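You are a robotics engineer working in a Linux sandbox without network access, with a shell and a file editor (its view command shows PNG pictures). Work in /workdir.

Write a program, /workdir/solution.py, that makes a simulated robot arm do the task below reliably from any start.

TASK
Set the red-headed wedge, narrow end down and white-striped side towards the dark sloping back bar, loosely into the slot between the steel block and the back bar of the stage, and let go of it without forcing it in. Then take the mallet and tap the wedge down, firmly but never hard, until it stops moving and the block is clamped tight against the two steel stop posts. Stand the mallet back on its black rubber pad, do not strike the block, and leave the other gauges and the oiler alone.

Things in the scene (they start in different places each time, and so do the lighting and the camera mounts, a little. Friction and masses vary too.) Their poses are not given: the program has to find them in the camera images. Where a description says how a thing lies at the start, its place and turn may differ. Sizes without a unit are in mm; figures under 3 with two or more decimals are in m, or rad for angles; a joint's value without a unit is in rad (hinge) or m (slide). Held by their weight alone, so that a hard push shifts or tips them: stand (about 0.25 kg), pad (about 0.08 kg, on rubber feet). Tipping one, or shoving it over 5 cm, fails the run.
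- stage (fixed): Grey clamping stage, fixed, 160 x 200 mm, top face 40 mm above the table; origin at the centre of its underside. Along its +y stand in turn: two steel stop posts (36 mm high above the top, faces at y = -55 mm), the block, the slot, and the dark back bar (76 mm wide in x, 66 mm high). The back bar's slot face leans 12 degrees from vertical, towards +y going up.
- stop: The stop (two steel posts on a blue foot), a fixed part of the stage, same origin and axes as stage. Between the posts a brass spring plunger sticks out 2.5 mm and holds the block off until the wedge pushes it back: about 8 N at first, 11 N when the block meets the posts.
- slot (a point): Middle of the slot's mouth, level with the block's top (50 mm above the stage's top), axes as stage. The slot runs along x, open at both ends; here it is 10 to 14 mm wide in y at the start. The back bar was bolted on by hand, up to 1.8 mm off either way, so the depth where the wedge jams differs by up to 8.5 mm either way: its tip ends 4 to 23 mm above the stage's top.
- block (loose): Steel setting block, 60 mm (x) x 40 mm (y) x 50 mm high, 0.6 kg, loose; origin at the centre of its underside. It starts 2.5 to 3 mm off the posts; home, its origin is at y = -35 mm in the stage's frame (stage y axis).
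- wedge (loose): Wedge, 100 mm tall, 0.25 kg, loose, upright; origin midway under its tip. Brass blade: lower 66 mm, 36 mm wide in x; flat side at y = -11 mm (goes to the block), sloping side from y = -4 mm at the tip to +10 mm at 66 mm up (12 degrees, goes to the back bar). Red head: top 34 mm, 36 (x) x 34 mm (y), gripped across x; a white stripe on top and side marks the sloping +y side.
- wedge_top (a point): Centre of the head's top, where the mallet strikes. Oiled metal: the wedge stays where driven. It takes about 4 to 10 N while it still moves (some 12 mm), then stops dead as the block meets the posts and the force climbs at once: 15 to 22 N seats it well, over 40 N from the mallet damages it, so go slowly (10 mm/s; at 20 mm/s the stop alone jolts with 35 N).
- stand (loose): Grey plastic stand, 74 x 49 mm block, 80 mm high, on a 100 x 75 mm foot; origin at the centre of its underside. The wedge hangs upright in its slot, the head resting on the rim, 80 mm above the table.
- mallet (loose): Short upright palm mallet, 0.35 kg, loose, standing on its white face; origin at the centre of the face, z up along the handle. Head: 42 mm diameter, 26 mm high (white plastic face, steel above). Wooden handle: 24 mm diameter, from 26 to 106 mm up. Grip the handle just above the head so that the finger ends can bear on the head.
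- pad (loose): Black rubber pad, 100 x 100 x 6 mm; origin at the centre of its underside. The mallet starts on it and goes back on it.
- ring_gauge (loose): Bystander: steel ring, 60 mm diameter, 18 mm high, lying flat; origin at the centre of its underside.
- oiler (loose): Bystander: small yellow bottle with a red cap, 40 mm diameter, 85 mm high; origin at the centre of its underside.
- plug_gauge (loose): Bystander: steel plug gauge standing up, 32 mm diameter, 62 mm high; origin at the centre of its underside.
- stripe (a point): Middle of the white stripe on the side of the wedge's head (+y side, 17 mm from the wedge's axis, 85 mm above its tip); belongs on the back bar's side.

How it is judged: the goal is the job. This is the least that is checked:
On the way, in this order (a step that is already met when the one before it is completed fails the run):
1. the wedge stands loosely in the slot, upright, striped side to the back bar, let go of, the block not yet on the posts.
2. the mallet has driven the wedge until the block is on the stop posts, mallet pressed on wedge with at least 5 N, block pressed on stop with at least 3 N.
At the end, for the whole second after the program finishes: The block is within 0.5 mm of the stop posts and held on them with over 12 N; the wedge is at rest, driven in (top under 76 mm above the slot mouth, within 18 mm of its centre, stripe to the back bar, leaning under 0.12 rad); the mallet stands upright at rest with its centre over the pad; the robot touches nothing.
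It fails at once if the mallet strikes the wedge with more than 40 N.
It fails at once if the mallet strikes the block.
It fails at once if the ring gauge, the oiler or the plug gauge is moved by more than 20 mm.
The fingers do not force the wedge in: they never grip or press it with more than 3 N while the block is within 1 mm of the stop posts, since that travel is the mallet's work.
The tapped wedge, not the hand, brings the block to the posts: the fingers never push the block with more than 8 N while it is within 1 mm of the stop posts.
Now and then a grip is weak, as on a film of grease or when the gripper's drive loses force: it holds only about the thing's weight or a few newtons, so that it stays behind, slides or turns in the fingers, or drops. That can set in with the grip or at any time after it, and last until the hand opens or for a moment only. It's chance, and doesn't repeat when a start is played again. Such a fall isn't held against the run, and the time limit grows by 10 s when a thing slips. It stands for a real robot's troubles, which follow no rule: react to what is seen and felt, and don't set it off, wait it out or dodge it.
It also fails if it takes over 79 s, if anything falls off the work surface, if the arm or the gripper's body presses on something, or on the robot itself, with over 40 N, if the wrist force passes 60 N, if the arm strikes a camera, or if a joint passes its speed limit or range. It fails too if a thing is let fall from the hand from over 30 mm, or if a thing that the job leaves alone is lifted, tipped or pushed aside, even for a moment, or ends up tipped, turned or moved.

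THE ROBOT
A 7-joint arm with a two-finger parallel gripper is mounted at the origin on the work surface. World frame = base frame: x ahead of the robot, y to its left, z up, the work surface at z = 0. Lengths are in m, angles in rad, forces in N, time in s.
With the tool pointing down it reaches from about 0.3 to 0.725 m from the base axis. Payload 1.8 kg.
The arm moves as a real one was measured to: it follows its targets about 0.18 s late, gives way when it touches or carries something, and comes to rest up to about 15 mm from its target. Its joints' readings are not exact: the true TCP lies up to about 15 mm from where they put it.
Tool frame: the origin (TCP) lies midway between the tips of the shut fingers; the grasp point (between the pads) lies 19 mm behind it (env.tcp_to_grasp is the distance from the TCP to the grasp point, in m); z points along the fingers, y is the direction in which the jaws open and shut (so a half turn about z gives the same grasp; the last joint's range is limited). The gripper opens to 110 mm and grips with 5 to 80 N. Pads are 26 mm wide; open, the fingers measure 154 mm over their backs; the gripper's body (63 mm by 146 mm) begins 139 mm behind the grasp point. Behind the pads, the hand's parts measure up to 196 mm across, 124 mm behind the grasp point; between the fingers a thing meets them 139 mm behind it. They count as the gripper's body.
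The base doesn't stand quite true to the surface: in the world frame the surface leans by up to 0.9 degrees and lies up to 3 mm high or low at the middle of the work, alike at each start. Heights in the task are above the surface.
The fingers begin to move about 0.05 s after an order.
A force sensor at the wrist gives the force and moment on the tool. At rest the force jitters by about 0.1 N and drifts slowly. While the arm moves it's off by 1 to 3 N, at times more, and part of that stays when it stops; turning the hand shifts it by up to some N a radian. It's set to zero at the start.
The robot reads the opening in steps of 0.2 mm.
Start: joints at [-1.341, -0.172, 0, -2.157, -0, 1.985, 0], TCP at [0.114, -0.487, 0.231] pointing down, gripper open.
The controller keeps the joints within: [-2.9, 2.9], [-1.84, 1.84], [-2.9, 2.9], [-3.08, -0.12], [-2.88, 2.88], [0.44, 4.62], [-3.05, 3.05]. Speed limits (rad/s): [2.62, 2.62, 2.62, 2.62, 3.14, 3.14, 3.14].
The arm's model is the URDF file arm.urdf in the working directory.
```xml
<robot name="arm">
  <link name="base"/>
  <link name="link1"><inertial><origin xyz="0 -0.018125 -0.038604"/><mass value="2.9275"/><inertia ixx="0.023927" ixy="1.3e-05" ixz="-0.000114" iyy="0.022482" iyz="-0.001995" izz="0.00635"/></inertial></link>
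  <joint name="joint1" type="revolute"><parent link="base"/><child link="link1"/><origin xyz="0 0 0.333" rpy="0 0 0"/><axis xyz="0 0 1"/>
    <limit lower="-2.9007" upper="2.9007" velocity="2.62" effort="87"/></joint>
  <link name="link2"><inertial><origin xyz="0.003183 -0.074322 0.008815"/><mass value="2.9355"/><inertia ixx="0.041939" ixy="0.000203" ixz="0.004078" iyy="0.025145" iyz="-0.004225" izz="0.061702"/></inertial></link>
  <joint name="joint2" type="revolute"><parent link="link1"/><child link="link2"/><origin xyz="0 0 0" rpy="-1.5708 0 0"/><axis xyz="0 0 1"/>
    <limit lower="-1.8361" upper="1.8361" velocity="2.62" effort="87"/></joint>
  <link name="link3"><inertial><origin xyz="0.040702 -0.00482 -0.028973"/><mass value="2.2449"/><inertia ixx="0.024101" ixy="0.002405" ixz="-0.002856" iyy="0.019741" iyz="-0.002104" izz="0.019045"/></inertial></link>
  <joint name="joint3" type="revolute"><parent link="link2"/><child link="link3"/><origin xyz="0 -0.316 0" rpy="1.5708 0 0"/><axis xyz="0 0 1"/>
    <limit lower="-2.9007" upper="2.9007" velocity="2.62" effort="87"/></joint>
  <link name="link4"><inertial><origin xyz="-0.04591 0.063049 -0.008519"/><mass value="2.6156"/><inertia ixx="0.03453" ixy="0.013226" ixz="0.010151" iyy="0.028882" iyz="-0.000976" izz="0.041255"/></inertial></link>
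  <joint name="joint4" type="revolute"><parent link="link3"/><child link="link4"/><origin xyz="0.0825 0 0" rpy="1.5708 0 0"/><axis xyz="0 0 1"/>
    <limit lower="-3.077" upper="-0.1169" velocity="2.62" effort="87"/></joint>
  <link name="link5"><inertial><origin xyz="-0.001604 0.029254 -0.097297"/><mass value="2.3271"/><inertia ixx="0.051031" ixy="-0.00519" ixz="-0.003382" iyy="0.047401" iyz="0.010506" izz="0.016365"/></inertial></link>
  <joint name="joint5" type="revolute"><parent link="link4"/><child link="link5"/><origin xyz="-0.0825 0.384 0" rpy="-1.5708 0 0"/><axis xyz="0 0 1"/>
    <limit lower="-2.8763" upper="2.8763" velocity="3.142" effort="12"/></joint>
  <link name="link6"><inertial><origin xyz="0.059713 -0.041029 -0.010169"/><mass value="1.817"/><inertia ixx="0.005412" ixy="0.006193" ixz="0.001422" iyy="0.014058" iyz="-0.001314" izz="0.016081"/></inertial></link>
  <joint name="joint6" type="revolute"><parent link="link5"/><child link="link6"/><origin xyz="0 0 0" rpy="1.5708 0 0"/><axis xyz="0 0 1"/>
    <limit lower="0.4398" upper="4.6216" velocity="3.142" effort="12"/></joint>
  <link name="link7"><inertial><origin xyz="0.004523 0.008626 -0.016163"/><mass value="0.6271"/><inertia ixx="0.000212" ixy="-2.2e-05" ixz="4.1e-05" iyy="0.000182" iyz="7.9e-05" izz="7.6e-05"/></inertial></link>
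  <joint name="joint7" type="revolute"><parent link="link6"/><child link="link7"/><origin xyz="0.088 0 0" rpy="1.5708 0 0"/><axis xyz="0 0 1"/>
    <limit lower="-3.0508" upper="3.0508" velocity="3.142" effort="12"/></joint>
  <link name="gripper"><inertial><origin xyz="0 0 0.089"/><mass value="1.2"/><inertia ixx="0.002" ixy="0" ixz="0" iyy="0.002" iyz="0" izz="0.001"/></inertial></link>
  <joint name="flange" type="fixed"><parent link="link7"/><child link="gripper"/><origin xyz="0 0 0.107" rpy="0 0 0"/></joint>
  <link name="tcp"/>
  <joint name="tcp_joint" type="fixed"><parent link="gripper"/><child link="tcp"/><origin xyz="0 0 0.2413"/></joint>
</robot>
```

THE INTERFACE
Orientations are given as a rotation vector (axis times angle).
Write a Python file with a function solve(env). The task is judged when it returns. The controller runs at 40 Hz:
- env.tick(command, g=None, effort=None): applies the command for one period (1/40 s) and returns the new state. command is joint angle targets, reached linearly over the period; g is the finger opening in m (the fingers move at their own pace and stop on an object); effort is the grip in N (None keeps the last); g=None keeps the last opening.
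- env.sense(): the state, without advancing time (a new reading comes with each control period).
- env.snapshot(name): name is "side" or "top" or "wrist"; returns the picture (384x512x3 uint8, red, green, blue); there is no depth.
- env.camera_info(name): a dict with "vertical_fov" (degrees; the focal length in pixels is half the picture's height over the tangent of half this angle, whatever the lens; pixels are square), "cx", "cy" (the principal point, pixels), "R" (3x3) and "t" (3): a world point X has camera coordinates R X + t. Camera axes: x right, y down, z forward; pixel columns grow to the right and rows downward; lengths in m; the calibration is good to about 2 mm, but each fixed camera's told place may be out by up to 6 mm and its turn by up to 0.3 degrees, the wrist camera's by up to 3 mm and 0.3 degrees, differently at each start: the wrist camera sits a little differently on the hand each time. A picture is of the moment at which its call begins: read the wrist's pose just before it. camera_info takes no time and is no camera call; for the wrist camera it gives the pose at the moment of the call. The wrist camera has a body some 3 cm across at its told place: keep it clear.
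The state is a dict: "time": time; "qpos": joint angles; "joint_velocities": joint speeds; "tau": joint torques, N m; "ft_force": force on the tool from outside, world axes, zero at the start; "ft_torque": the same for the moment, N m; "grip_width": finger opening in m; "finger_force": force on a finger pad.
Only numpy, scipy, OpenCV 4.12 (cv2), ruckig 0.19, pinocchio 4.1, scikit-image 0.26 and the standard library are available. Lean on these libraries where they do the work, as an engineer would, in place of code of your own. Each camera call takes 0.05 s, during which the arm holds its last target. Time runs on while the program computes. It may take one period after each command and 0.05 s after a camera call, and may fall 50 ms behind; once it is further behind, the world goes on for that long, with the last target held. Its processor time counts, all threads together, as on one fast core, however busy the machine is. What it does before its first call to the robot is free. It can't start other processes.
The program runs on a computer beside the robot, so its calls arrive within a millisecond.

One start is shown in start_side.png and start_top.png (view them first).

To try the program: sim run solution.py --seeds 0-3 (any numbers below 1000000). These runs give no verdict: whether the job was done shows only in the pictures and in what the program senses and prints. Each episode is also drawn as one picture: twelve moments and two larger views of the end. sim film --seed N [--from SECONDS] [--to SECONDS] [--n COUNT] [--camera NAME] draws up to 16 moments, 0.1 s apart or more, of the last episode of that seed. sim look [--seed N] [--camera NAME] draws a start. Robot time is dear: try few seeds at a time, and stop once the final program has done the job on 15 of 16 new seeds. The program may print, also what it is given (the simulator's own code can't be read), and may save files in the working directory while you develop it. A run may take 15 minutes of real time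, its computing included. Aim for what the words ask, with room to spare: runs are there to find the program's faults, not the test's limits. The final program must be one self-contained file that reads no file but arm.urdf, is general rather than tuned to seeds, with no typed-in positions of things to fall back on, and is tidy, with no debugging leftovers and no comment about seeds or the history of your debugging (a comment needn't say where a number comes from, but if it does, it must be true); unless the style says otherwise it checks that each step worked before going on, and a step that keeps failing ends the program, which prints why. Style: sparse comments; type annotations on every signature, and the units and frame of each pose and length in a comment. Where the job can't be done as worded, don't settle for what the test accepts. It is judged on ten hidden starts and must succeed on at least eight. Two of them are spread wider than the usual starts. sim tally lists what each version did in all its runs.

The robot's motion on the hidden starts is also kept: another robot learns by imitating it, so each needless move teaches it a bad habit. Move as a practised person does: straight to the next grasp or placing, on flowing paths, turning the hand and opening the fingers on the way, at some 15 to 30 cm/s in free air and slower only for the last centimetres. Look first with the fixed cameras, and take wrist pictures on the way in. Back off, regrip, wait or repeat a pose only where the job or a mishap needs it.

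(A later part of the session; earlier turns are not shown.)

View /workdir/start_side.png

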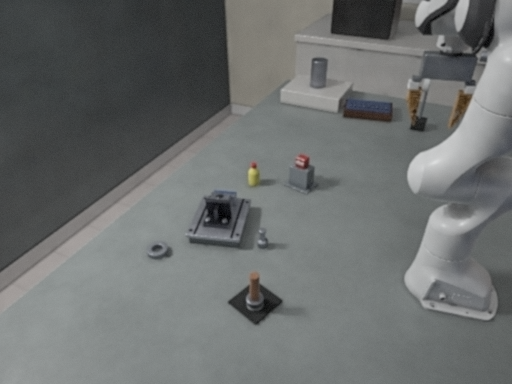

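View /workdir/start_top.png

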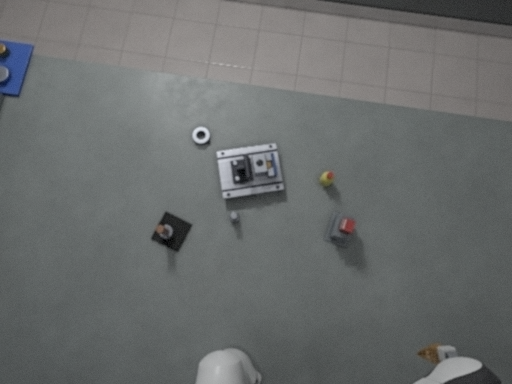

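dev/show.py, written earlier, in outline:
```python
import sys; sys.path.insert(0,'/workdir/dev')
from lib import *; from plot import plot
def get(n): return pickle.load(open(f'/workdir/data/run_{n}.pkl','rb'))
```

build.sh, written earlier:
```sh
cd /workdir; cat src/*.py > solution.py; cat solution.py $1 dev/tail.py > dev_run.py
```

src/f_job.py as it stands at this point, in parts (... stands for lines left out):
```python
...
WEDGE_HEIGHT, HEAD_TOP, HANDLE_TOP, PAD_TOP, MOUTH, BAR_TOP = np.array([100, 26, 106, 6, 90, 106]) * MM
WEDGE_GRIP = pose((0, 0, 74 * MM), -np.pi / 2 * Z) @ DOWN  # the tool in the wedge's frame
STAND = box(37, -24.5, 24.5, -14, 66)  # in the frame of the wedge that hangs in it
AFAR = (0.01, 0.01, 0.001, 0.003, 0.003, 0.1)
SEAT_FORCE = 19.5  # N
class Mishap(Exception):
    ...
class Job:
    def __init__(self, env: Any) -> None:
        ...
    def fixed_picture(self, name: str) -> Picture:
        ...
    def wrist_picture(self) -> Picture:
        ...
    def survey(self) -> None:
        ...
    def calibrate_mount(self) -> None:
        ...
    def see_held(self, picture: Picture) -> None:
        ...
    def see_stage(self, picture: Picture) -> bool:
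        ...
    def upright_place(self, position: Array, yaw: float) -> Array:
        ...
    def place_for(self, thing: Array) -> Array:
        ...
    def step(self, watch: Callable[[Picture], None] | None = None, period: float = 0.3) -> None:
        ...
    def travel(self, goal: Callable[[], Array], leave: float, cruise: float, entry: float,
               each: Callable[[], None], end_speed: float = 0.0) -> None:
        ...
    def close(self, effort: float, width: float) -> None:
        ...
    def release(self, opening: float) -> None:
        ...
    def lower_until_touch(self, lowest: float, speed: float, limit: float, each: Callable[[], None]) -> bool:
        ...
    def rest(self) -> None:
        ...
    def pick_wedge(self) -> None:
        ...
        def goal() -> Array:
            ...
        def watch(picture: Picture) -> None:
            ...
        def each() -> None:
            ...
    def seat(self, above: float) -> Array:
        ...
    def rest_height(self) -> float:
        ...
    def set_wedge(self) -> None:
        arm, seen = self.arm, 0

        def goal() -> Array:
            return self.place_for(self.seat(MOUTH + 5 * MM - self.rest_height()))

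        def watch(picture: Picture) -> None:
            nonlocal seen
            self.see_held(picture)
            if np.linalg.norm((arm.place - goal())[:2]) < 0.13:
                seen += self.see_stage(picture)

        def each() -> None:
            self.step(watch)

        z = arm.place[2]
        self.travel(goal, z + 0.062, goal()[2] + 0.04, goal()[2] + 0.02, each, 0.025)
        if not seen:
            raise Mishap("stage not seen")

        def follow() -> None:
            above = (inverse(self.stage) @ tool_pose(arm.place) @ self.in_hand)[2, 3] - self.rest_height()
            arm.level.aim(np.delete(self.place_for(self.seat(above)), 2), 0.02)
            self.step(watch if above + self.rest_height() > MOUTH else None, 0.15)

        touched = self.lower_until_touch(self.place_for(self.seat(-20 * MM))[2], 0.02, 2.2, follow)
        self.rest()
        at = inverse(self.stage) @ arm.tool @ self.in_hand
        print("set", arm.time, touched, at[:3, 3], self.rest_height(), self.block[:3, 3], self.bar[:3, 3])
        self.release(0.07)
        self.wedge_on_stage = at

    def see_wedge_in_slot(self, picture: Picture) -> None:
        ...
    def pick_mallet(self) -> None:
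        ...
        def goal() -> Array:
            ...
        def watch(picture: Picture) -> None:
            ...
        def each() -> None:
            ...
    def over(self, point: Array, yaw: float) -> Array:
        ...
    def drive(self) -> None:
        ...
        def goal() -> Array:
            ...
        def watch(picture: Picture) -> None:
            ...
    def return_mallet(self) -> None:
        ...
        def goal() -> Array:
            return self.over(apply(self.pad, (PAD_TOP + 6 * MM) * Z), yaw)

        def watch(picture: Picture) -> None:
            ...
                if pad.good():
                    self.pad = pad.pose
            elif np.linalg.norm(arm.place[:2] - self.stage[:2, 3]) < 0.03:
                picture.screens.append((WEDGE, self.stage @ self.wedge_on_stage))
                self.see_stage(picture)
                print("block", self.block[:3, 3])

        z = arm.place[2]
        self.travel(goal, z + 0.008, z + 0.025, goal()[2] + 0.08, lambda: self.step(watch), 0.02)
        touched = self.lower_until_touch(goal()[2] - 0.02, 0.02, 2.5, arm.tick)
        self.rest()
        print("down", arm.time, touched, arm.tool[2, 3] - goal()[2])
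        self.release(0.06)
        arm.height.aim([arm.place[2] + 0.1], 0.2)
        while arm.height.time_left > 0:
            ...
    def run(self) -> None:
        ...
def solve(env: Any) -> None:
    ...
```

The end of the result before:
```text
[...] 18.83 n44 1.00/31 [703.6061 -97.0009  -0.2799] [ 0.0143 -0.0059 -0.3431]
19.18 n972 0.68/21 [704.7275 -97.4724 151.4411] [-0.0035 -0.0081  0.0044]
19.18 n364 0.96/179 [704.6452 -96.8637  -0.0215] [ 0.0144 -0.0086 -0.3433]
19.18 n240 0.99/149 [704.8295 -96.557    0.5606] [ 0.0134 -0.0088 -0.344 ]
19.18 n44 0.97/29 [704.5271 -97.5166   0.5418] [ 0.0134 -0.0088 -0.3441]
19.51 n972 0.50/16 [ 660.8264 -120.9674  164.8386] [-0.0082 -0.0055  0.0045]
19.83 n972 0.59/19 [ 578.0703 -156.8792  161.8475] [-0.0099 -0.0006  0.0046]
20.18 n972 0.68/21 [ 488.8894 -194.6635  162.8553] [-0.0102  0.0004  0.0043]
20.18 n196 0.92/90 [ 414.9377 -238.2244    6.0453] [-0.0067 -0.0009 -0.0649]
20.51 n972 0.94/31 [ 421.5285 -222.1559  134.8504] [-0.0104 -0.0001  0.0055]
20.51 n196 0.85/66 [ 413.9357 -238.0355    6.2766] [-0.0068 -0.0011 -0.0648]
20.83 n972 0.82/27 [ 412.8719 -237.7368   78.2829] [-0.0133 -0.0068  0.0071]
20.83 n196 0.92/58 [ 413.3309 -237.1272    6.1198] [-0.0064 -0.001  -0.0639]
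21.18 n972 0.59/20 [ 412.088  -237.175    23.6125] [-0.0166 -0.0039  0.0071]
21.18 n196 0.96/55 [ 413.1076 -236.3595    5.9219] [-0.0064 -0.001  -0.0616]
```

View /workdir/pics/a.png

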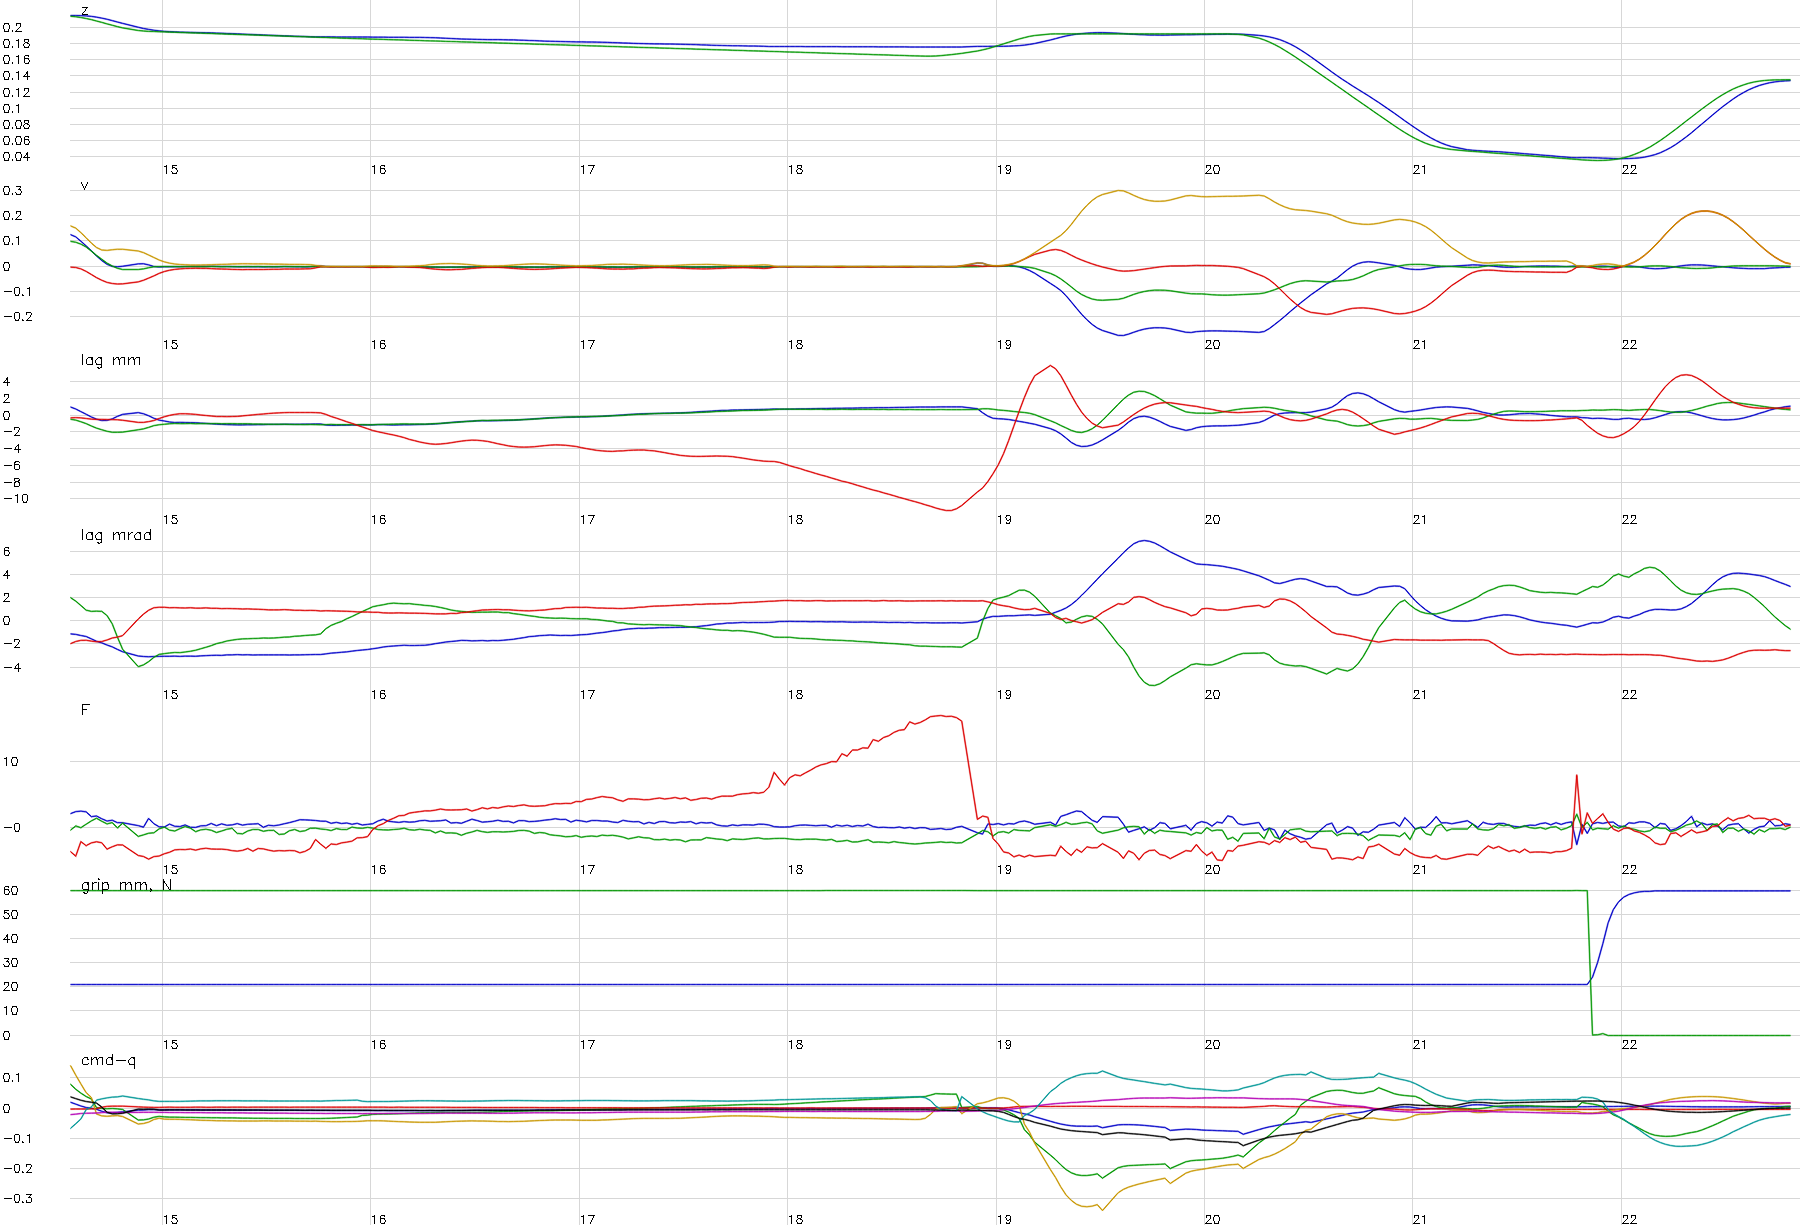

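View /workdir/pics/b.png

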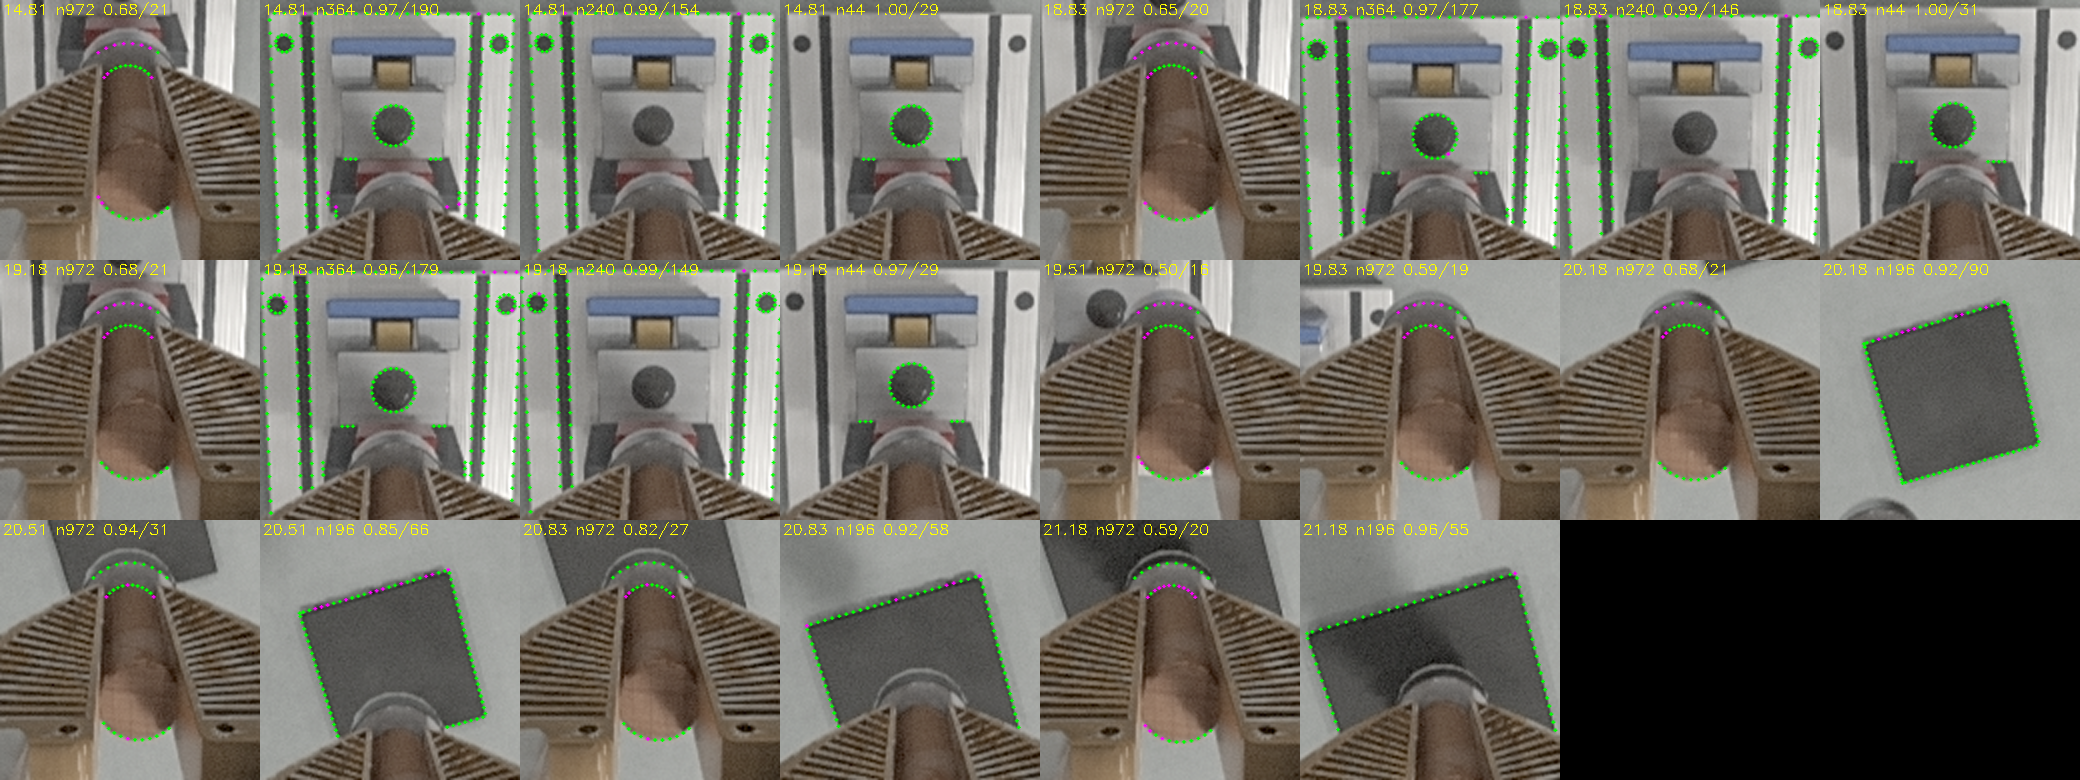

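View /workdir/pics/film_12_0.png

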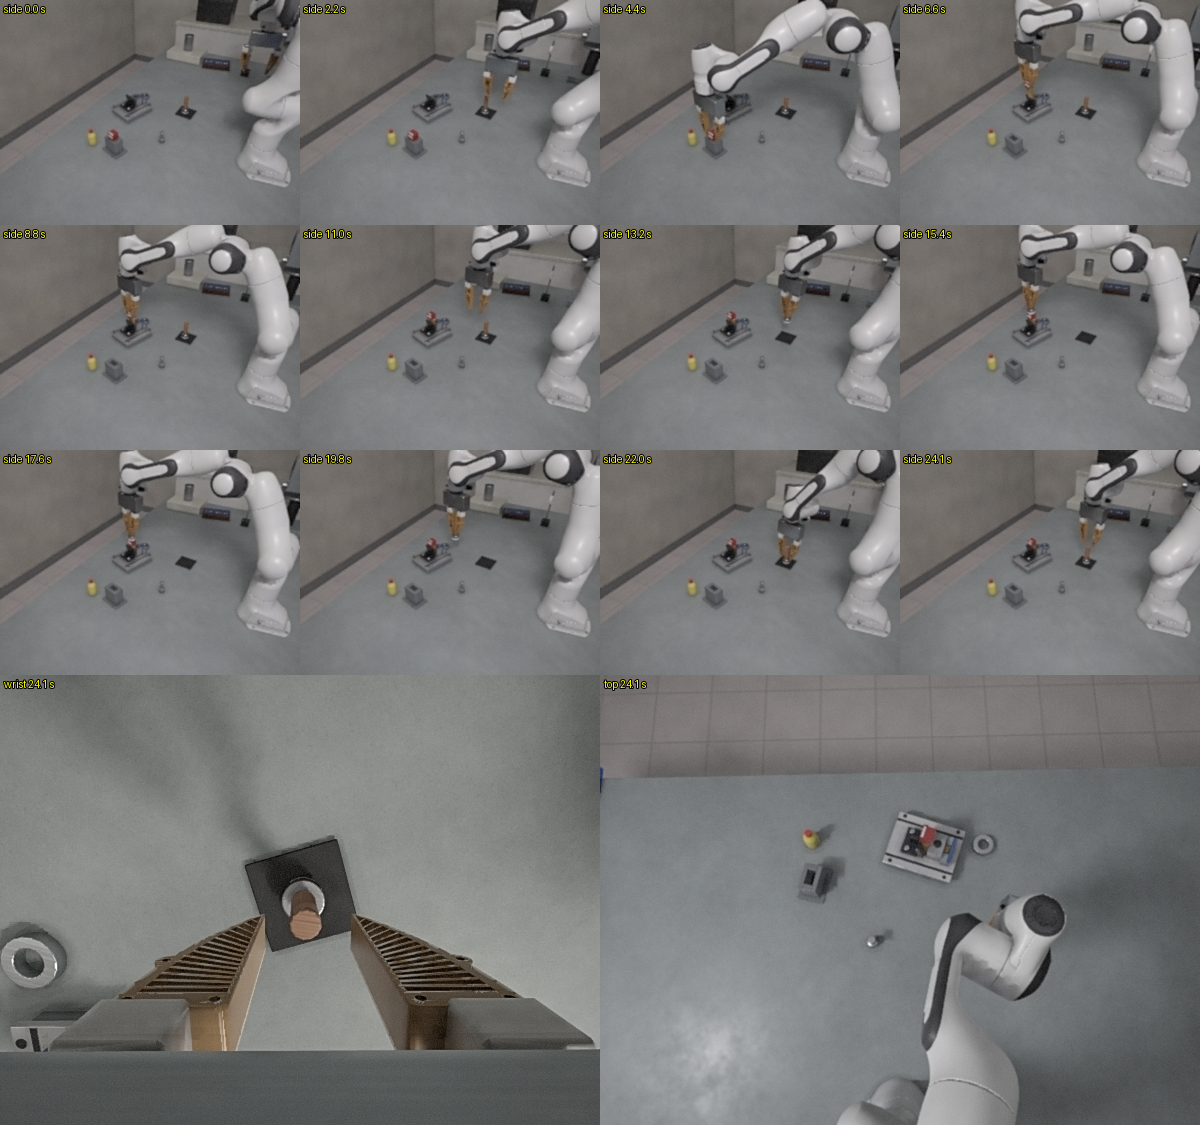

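```bash
cd /workdir; python - <<'E'
s=open('src/f_job.py').read()
s=s.replace("""        z = arm.place[2]
        self.travel(goal, z + 0.008, z + 0.025, goal()[2] + 0.08, lambda: self.step(watch), 0.02)
        touched = self.lower_until_touch(goal()[2] - 0.02, 0.02, 2.5, arm.tick)""","""        z = arm.tool[2, 3]
        self.travel(goal, z + 0.008, z + 0.025, goal()[2] + 0.1, lambda: self.step(watch), 0.015)
        touched = self.lower_until_touch(goal()[2] - 0.02, 0.015, 2.5, arm.tick)""").replace("(PAD_TOP + 6 * MM)","(PAD_TOP + 3 * MM)")
open('src/f_job.py','w').write(s)
E
sh dev/build.sh; sim run dev_run.py --seeds 2-13 | grep -v drawn
```

```text
seed 2: ran (24.98 s, 0.28 s of it while the program computed)
  peaks (forces smoothed over 0.04 s; joint_speed as a share of its limit): {'wrist_N': 17.3, 'joint_speed': 0.28}
  printed:
    closed 4.8833 0.034008000000000004 39.97238949229995
      held 4.91 0.64 [-0.6  0.2 74.3] [0.019 0.002] 40
    set 9.0333 True [-0.0028  0.0006  0.0643] 0.0655 [-0.0028  0.0008  0.    ] [0. 0. 0.]
    in slot 0.8482142857142857 [-0.002   0.0001  0.0634] [0.0007 0.0001 0.0041] [-0.0025  0.0004  0.    ]
    closed 12.6333 0.021146 60.7746748060176
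    mallet [-0.0001  0.001   0.0299]
    touch 16.3333 -0.004420439777186536
    driven 18.9833 19.55571442068304 0.01222272935163976 0.00022059861482714993
    block [-0.0029 -0.0012  0.    ]
    block [-0.0029 -0.0018  0.    ]
    down 22.6583 True -0.005214019979830342
    log 222121_25748
seed 3: ran (24.22 s, 0.29 s of it while the program computed)
  peaks (forces smoothed over 0.04 s; joint_speed as a share of its limit): {'wrist_N': 17.61, 'joint_speed': 0.25}
  printed:
    closed 3.1167 0.034008000000000004 39.94875600175874
    set 6.9667 True [ 0.0025 -0.0002  0.0692] 0.0655 [0.0019 0.0002 0.    ] [0. 0. 0.]
    in slot 0.7155172413793104 [ 0.0036 -0.0007  0.0692] [-0.0007  0.0021 -0.0066] [0.0024 0.0002 0.    ]
    closed 11.0667 0.021146 59.999972067676026
    mallet [ 0.0001 -0.0003  0.0287]
      held? 11.77 0.2894736842105263 11 0.021146 59.99998610126909
      held? 12.09 0.3333333333333333 13 0.021146 59.99999382500562
      held? 12.42 0.3333333333333333 11 0.021146 59.99999709474082
    touch 15.1667 -0.003887023720507754
    driven 17.8917 19.827226741821303 0.012522968521338329 0.00016962728335262467
    block [ 0.0023 -0.0015  0.    ]
    block [ 0.0021 -0.0015  0.    ]
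    down 21.8917 True -0.00308634324258468
    log 222112_25743
seed 4: ran (21.33 s, 0.28 s of it while the program computed)
  peaks (forces smoothed over 0.04 s; joint_speed as a share of its limit): {'wrist_N': 17.58, 'joint_speed': 0.31}
  printed:
    closed 3.2833 0.034008000000000004 39.99989514146819
    set 7.1833 True [ 0.0036 -0.0009  0.0713] 0.0655 [0.0041 0.0002 0.    ] [0. 0. 0.]
    in slot 0.8508771929824561 [ 0.0042 -0.0008  0.0698] [-0.0004 -0.0003  0.0014] [0.0043 0.     0.    ]
    closed 10.2583 0.019838 60.05498960852492
    mallet [ 0.0003 -0.0003  0.0286]
      held? 11.98 0.19444444444444445 7 0.019838 59.96706989111772
      held? 12.31 0.34285714285714286 12 0.019838 59.968386698419636
      held? 12.63 0.3142857142857143 11 0.019838 59.96339373785304
    touch 13.2333 -0.003782306209734937
    driven 15.9333 19.555995887059503 0.012234321745492827 0.0001832474509805282
      held 16.16 0.37 [ 3.9 -0.2 30.4] [ 0.011 -0.005] 60
    block [ 0.0042 -0.0024 -0.    ]
    block [ 0.0041 -0.0027 -0.    ]
      held? 16.81 0.2702702702702703 10 0.019838 60.027149673833264
      held? 17.13 0.07692307692307693 3 0.019838 60.02480021586962
      held 17.46 0.73 [-0.1  0.9 29.3] [ 0.015 -0.011] 60
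    down 19.0083 True -0.0026610161830481482
    log 222111_25744
seed 5: ran (24.17 s, 0.28 s of it while the program computed)
  peaks (forces smoothed over 0.04 s; joint_speed as a share of its limit): {'wrist_N': 18.1, 'joint_speed': 0.29}
  printed:
    closed 4.9 0.034008000000000004 39.99051922781291
      held 4.92 0.59 [-0.1  0.4 74. ] [0.015 0.001] 40
    set 8.65 True [-0.0055  0.0001  0.0691] 0.0655 [-0.0057  0.0006  0.    ] [0. 0. 0.]
    in slot 0.6842105263157895 [-0.0049 -0.0001  0.0692] [ 0.     -0.0025  0.0001] [-0.0058  0.0003  0.    ]
    closed 11.975 0.021146 60.560390196314984
    mallet [0.0006 0.0011 0.0305]
      held? 13.00 0.32432432432432434 12 0.021146 60.52152564880089
    touch 15.675 -0.005981984435136395
    driven 18.3 19.686109954456203 0.012419390457498014 0.00017286120487397527
    block [-0.0057 -0.0014  0.    ]
    block [-0.0058 -0.0019  0.    ]
    down 21.825 True -0.006386242665418131
    log 222112_25746
seed 6: ran (6.53 s, 0.31 s of it while the program computed)
  peaks (forces smoothed over 0.04 s; joint_speed as a share of its limit): {'wrist_N': 2.52, 'joint_speed': 0.3}
  printed:
    closed 4.5083 0.034008000000000004 39.99318078824672
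      held 4.86 0.37 [ 0.   0.  76.9] [0.051 0.001] 10
      held? 5.18 0.3246753246753247 25 0.000436 0.0
    Stopped: lost from the fingers
    log 222124_1662
seed 7: ran (21.14 s, 0.29 s of it while the program computed)
  peaks (forces smoothed over 0.04 s; joint_speed as a share of its limit): {'wrist_N': 18.33, 'joint_speed': 0.33}
  printed:
    closed 2.8417 0.034008000000000004 39.9952097890673
    set 7.2667 True [ 0.0028 -0.0004  0.0647] 0.0655 [0.0032 0.0002 0.    ] [0. 0. 0.]
    in slot 0.7314814814814815 [ 0.0036 -0.001   0.0618] [ 0.0011  0.0015 -0.0026] [0.0031 0.     0.    ]
    closed 10.2667 0.021146 59.99022610827865
    mallet [ 0.0009 -0.0002  0.0289]
      held? 11.29 0.2894736842105263 11 0.021146 59.99094359275773
      held? 12.29 0.2631578947368421 10 0.021146 59.99090641290877
    touch 13.2667 -0.0044097464326422475
    driven 15.8917 19.802176374998336 0.011900096531555548 0.00012243041331239102
    block [ 0.0032 -0.0023  0.    ]
    block [ 0.0033 -0.002   0.    ]
      held? 17.47 0.275 11 0.021146 59.991729136755794
    down 18.8167 True -0.002052175798169645
    log 222140_1772
seed 8: ran (22.1 s, 0.28 s of it while the program computed)
  peaks (forces smoothed over 0.04 s; joint_speed as a share of its limit): {'wrist_N': 17.74, 'joint_speed': 0.26}
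  printed:
    closed 2.9 0.034008000000000004 39.981461039199274
    set 7.125 True [-0.0042 -0.0007  0.0695] 0.0655 [-0.0047  0.0002 -0.    ] [0. 0. 0.]
    in slot 0.8275862068965517 [-0.0038 -0.0005  0.0696] [ 0.0016  0.0031 -0.0003] [-0.0049  0.0001 -0.    ]
    closed 10.475 0.021146 59.99297754359759
    mallet [ 0.0001 -0.0001  0.0283]
    touch 13.825 -0.0032288477141378114
    driven 16.55 19.65161396228432 0.012508334910601271 0.0001170750287738942
    block [-0.0048 -0.0026 -0.    ]
    block [-0.0049 -0.0019 -0.    ]
    down 19.775 True -0.0014998907640331252
    log 222149_1926
seed 9: ran (24.19 s, 0.29 s of it while the program computed)
  peaks (forces smoothed over 0.04 s; joint_speed as a share of its limit): {'wrist_N': 17.52, 'joint_speed': 0.34}
  printed:
    closed 4.8167 0.034008000000000004 39.98850017779472
    set 9.2417 True [-0.0052 -0.      0.061 ] 0.0655 [-0.0058  0.0004  0.    ] [0. 0. 0.]
    in slot 0.6636363636363637 [-0.0048 -0.0001  0.0609] [-0.0004 -0.      0.0009] [-0.0056  0.0004  0.    ]
    closed 12.2917 0.021146 64.88122574600538
    mallet [-0.0006  0.001   0.0308]
    touch 15.8167 -0.008485781665517167
    driven 18.5167 19.62672364355038 0.012541851493389655 0.00014378992928432144
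    block [-0.0058 -0.0014  0.    ]
    block [-0.0057 -0.0013  0.    ]
    down 21.8667 True -0.007604312968915589
    log 222158_4707
seed 10: ran (20.97 s, 0.28 s of it while the program computed)
  peaks (forces smoothed over 0.04 s; joint_speed as a share of its limit): {'wrist_N': 18.07, 'joint_speed': 0.35}
  printed:
    closed 3.275 0.034008000000000004 39.96436518152148
    set 6.775 True [-0.001  -0.0001  0.0795] 0.0655 [-0.0006  0.0003 -0.    ] [0. 0. 0.]
    in slot 0.6379310344827587 [-0.0002 -0.0011  0.0741] [ 0.0011  0.0049 -0.003 ] [-0.0007 -0.0001 -0.    ]
    closed 9.825 0.021146 59.997989821231386
    mallet [ 0.0002 -0.0004  0.0291]
      held? 10.88 0.3157894736842105 12 0.021146 59.99809103428106
      held? 11.88 0.2894736842105263 11 0.021146 59.9980437152044
    touch 12.975 -0.005942741786719441
    driven 15.65 19.757521853250452 0.011870344311621872 0.00018607286755173424
    block [-0.0008 -0.0013 -0.    ]
      held? 16.20 0.3157894736842105 12 0.021146 59.99841622334543
    block [-0.001  -0.0015 -0.    ]
      held? 16.52 0.12903225806451613 8 0.021146 59.99822739802994
    down 18.65 True -0.0031945646429817898
    log 222152_5710
seed 11: ran (24.8 s, 0.3 s of it while the program computed)
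  peaks (forces smoothed over 0.04 s; joint_speed as a share of its limit): {'wrist_N': 18.03, 'joint_speed': 0.3}
  printed:
    closed 3.35 0.034008000000000004 39.991133717467164
    set 7.675 True [ 0.0051 -0.0004  0.0632] 0.0655 [0.0052 0.0005 0.    ] [0. 0. 0.]
    in slot 0.8090909090909091 [ 0.006  -0.0008  0.0612] [ 0.0017 -0.0011 -0.0033] [0.0051 0.0001 0.    ]
    closed 11.65 0.019838 60.098316781457015
    mallet [0.0002 0.0004 0.0294]
      held 11.68 0.50 [ 0.7  2.7 28.8] [ 0.006 -0.008] 60
      held 12.70 0.36 [ 4.4  1.9 30.6] [ 0.    -0.006] 60
      held? 13.03 0.3333333333333333 12 0.019838 59.98457425320339
      held? 13.38 0.2 7 0.019838 59.984717220613675
      held 13.70 0.40 [ 0.4  3.4 28.8] [ 0.008 -0.012] 60
    touch 15.775 -0.0037835970772993055
    driven 18.525 19.628007188490926 0.01241489127122436 0.00020173402963807874
    block [ 0.0052 -0.0019  0.    ]
    block [ 0.0051 -0.002   0.    ]
      held? 20.40 0.29310344827586204 17 0.019838 59.985565891427086
      held? 20.73 0.30357142857142855 17 0.019838 59.98625718152766
      held? 21.07 0.3333333333333333 12 0.019838 59.99227486624363
    down 22.475 True -0.0004729394340455481
    log 222178_11332
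seed 12: ran (23.67 s, 0.28 s of it while the program computed)
  peaks (forces smoothed over 0.04 s; joint_speed as a share of its limit): {'wrist_N': 18.1, 'joint_speed': 0.29}
  printed:
    closed 5.1 0.034008000000000004 39.988919564989374
    set 8.7 True [0.0038 0.0005 0.0755] 0.0655 [0.0042 0.0004 0.    ] [0. 0. 0.]
    in slot 0.8303571428571429 [ 0.0044 -0.0002  0.0725] [0.0027 0.0022 0.0005] [ 0.0045  0.0004 -0.    ]
    closed 12.0 0.021146 59.997599838561655
    mallet [ 0.0007 -0.0002  0.029 ]
    touch 15.55 -0.003889564676285512
    driven 18.1 19.777686019257573 0.011719583066449324 0.00016866123311609638
    block [ 0.0044 -0.0013 -0.    ]
    block [ 0.0044 -0.0015 -0.    ]
    down 21.35 True -0.0020150763723656637
    log 222175_13943
seed 13: ran (24.68 s, 0.28 s of it while the program computed)
  peaks (forces smoothed over 0.04 s; joint_speed as a share of its limit): {'wrist_N': 17.98, 'joint_speed': 0.29}
  printed:
    closed 5.0583 0.034008000000000004 39.979159640026836
    set 9.3583 True [0.0053 0.0002 0.0593] 0.0655 [0.0045 0.0008 0.    ] [0. 0. 0.]
    in slot 0.7706422018348624 [0.006  0.0002 0.0596] [-0.0027 -0.0022 -0.0008] [0.0047 0.0006 0.    ]
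    closed 12.5833 0.019838 60.045753523718304
    mallet [0.0008 0.0003 0.0294]
    touch 16.2333 -0.006410832395251198
    driven 18.8333 19.749077147286584 0.012238915250368965 0.0002311303675248677
    block [ 0.0046 -0.0017  0.    ]
    block [ 0.0046 -0.0019  0.    ]
    down 22.3583 True -0.006953652653854642
    log 222181_15023
12 run
```

```bash
cd /workdir; python dev/show.py 222124_1662 3.8 23 v; sim film --seed 6 --from 4.3 --to 5.8 --n 8 --camera wrist
```

View /workdir/pics/a.png

View /workdir/pics/b.png

```text
3.81 n354 0.79/82 [538.8738 171.6867  15.8468] [0.004  0.0005 0.231 ]
4.53 n354 0.62/75 [538.966  172.186   16.2945] [0.0078 0.001  0.2308]
4.86 n354 0.37/44 [540.2091 173.1921  25.764 ] [0.053  0.0009 0.2302]
5.18 n354 0.32/25 [542.6468 169.2968  92.7111] [ 0.0708 -0.0015  0.2292]
picture: /workdir/pics/part_0_6.png
```

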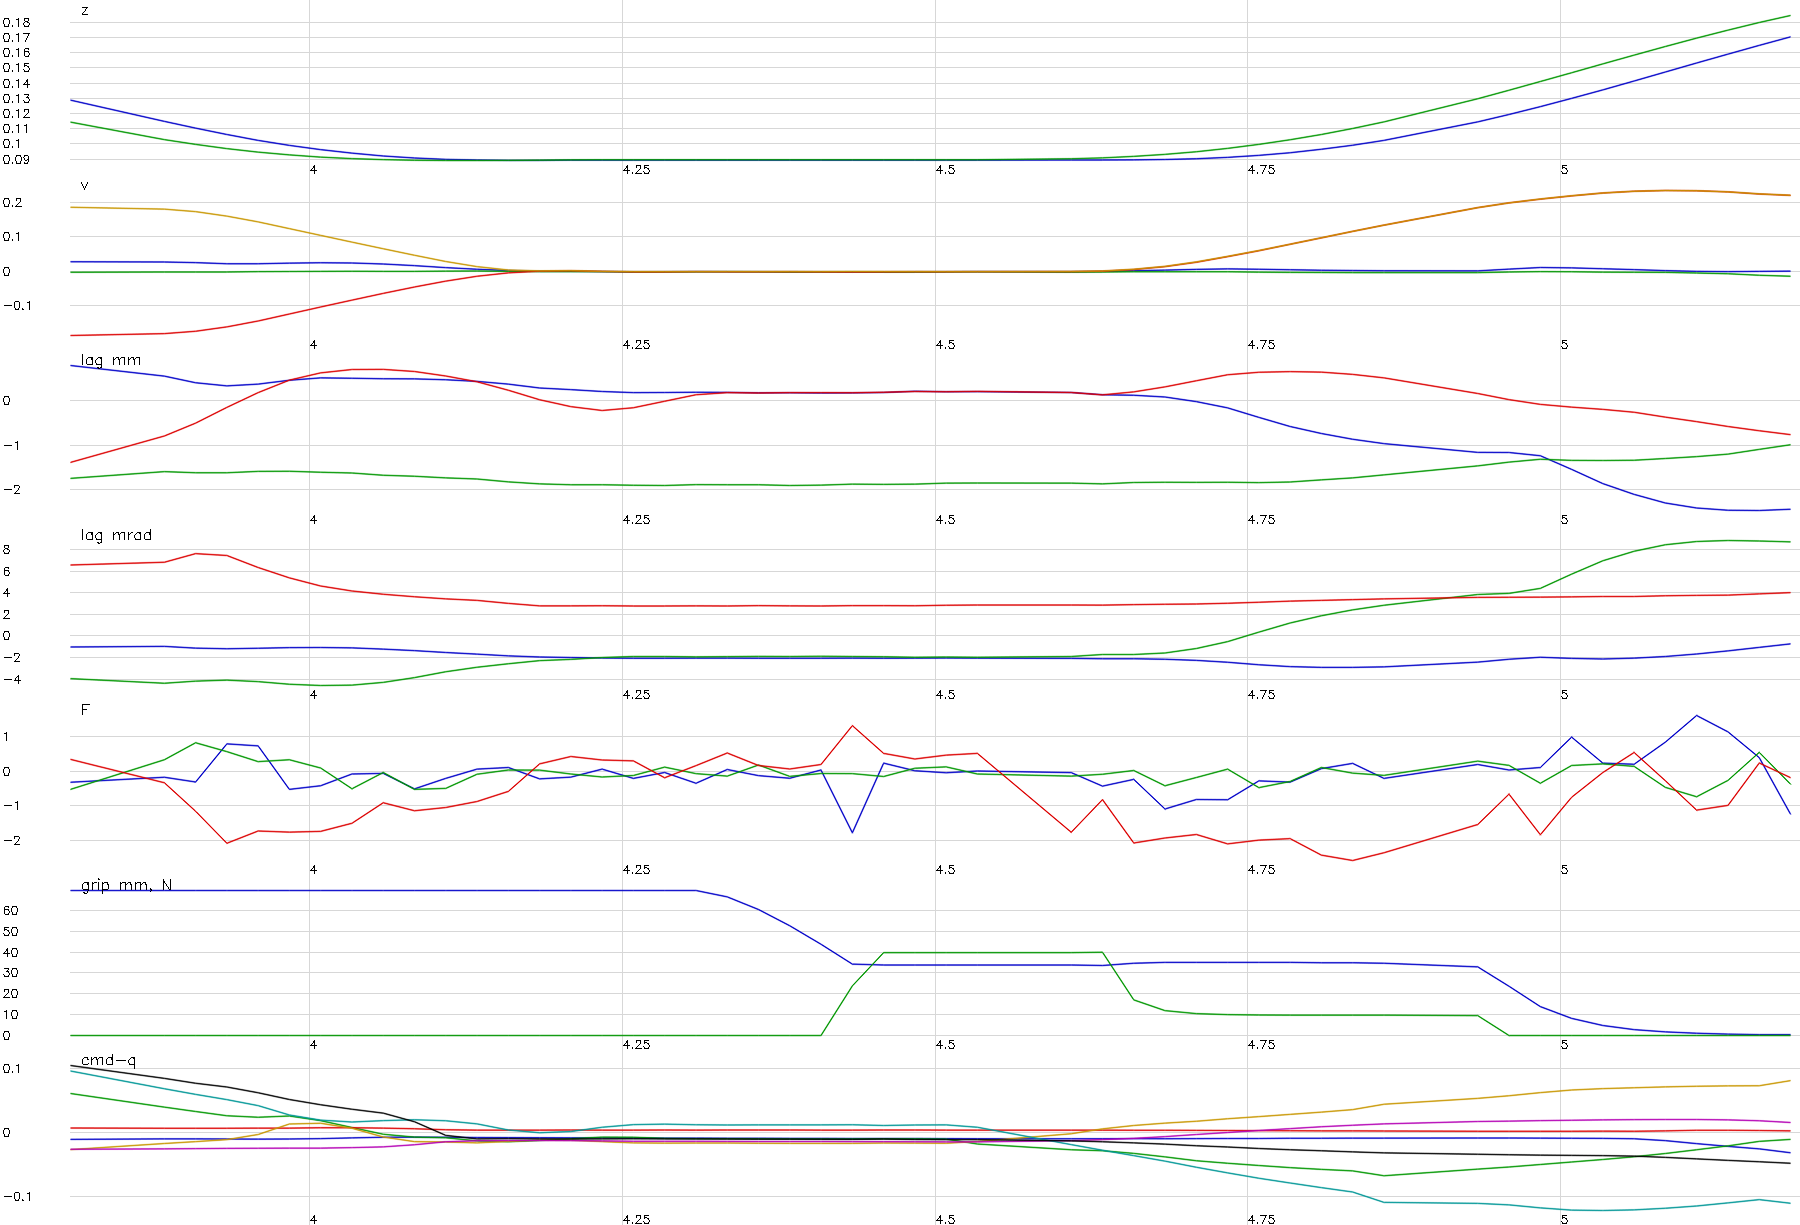

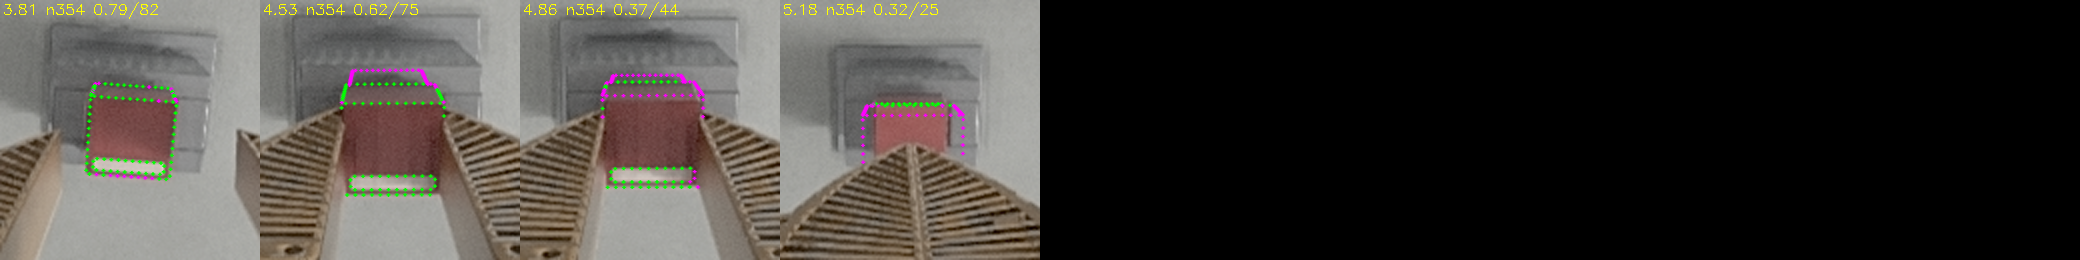

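```bash
cd /workdir; cat > dev/an8.py <<'E'
from show import *
from scipy.optimize import least_squares
ims=[];obs=[]
for fn in sorted(glob.glob('/workdir/data/run_*.pkl')):
    L=pickle.load(open(fn,'rb')); T=L['ticks']; segs=[];cur=[]
    for x in T:
        if x[4]==0: cur.append(x[1]['finger_force'])
        elif cur: segs.append(cur);cur=[]
    if cur: segs.append(cur)
    print(fn[-16:],[(round(min(s[12:]),1),round(max(s[12:]),1)) for s in segs if len(s)>13])
    for f in L['fits']:
        if len(f['edges'])==972 and f['args'][0][0]==.002 and f['support']<.35 and len(ims)<16: ims.append(overlay(S,mkpic(f),[(MALLET,f['guess'])],crop=(220,175,90,120),f=3))
    F=[f for f in L['fits'] if len(f['edges'])==240 and f['count']>130]
    obs+=F[:2]
grid(ims,8,'b.png')
# blue stop: edge offsets against viewing direction
R=[]
for f in obs:
    p=mkpic(f); eye=apply(inverse(f['pose']),p.camera[:3,3])*1e3; x=np.arange(-25,26,2.); y=np.arange(-90,-64,.1)
    px=np.array([p.project(apply(f['pose'],np.c_[x,x*0+a,x*0+76]*MM)) for a in y]).astype(np.float32)
    v=cv2.remap(p.channels,px,None,cv2.INTER_CUBIC).mean(1); g=np.gradient(v[:,0]); w=np.gradient(v[:,2])
    R.append([(eye[1]+78)/(eye[2]-76),y[g[:130].argmax()],y[130+g[130:].argmin()],y[w.argmin()],y[w.argmax()]])
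R=np.array(R);print(R[R[:,0].argsort()].round(2))
E
python dev/an8.py
```

View /workdir/pics/b.png

```text
_221894_9412.pkl [(35.1, 40.0)]
221938_10974.pkl [(40.0, 40.0)]
221938_10977.pkl [(40.0, 40.0)]
221939_10978.pkl [(40.0, 40.0)]
221941_10975.pkl [(40.0, 40.0)]
221989_18431.pkl [(40.0, 40.2)]
221989_18432.pkl [(40.0, 40.0)]
222054_21160.pkl [(40.0, 40.0), (60.0, 60.1)]
222055_21162.pkl [(40.0, 40.0), (60.4, 60.8)]
222111_25744.pkl [(19.7, 40.0), (60.0, 60.5)]
222112_25743.pkl [(39.9, 39.9), (60.0, 60.0)]
222112_25746.pkl [(40.0, 40.0), (60.5, 60.7)]
222121_25748.pkl [(40.0, 40.0), (60.7, 61.0)]
_222124_1662.pkl [(0.0, 40.2)]
_222140_1772.pkl [(40.0, 40.0), (60.0, 60.0)]
_222149_1926.pkl [(40.0, 40.0), (60.0, 60.0)]
_222152_5710.pkl [(40.0, 40.0), (60.0, 60.0)]
_222158_4707.pkl [(40.0, 40.0), (64.3, 64.9)]
222175_13943.pkl [(40.0, 40.0), (60.0, 60.0)]
222178_11332.pkl [(11.5, 40.1), (60.0, 60.5)]
222181_15023.pkl [(18.5, 40.2), (60.0, 60.5)]
[[ -0.17 -83.9  -69.5  -83.3  -71.7 ]
 [ -0.15 -83.6  -72.5  -83.8  -73.6 ]
 [ -0.14 -84.   -69.7  -83.5  -72.2 ]
 [ -0.14 -83.8  -71.5  -83.8  -72.5 ]
 [ -0.07 -84.   -70.7  -83.5  -72.6 ]
 [ -0.06 -84.1  -69.1  -83.8  -72.9 ]
 [ -0.05 -83.9  -69.   -82.5  -72.9 ]
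 [ -0.05 -83.1  -70.8  -84.1  -73.4 ]
 [ -0.03 -84.3  -69.3  -83.2  -73.6 ]
 [  0.   -87.8  -68.8  -83.1  -72.6 ]
 [  0.01 -83.9  -68.4  -82.6  -73.4 ]
 [  0.02 -83.4  -73.5  -83.   -74.1 ]
 [  0.02 -84.7  -68.7  -83.8  -73.4 ]
 [  0.02 -84.   -68.4  -83.1  -73.6 ]
 [  0.02 -84.4  -68.4  -83.6  -72.7 ]
 [  0.02 -84.2  -68.2  -83.3  -72.9 ]
 [  0.03 -83.7  -73.1  -83.7  -73.6 ]
 [  0.05 -83.3  -73.5  -83.3  -74.4 ]
 [  0.05 -84.1  -68.5  -83.   -73.8 ]
 [  0.05 -82.9  -73.3  -82.9  -73.5 ]
 [  0.07 -83.9  -68.6  -83.   -72.7 ]
 [  0.07 -83.9  -73.   -83.1  -72.8 ]
 [  0.08 -84.5  -73.2  -83.6  -73.4 ]
 [  0.09 -84.5  -73.2  -83.7  -73.4 ]
 [  0.09 -83.7  -68.3  -83.2  -74.  ]
 [  0.09 -84.4  -73.   -83.5  -73.3 ]
 [  0.09 -83.7  -68.2  -83.2  -73.9 ]
 [  0.09 -83.9  -73.2  -83.6  -73.4 ]
 [  0.17 -83.2  -73.1  -83.1  -74.3 ]
 [  0.17 -83.7  -72.7  -82.6  -73.9 ]
 [  0.19 -82.9  -73.7  -82.5  -74.1 ]
 [  0.21 -83.3  -72.9  -83.   -73.8 ]
 [  0.29 -83.5  -73.   -83.3  -73.  ]
 [  0.29 -83.5  -72.9  -83.2  -72.8 ]
 [  0.29 -83.5  -73.1  -82.6  -73.2 ]
 [  0.3  -83.8  -73.3  -82.8  -73.3 ]
 [  0.31 -83.7  -76.6  -83.2  -73.9 ]
 [  0.31 -83.5  -76.6  -83.2  -73.9 ]
 [  0.36 -83.3  -73.1  -83.   -74.  ]
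 [  0.42 -90.   -71.2  -72.5  -67.8 ]]
```

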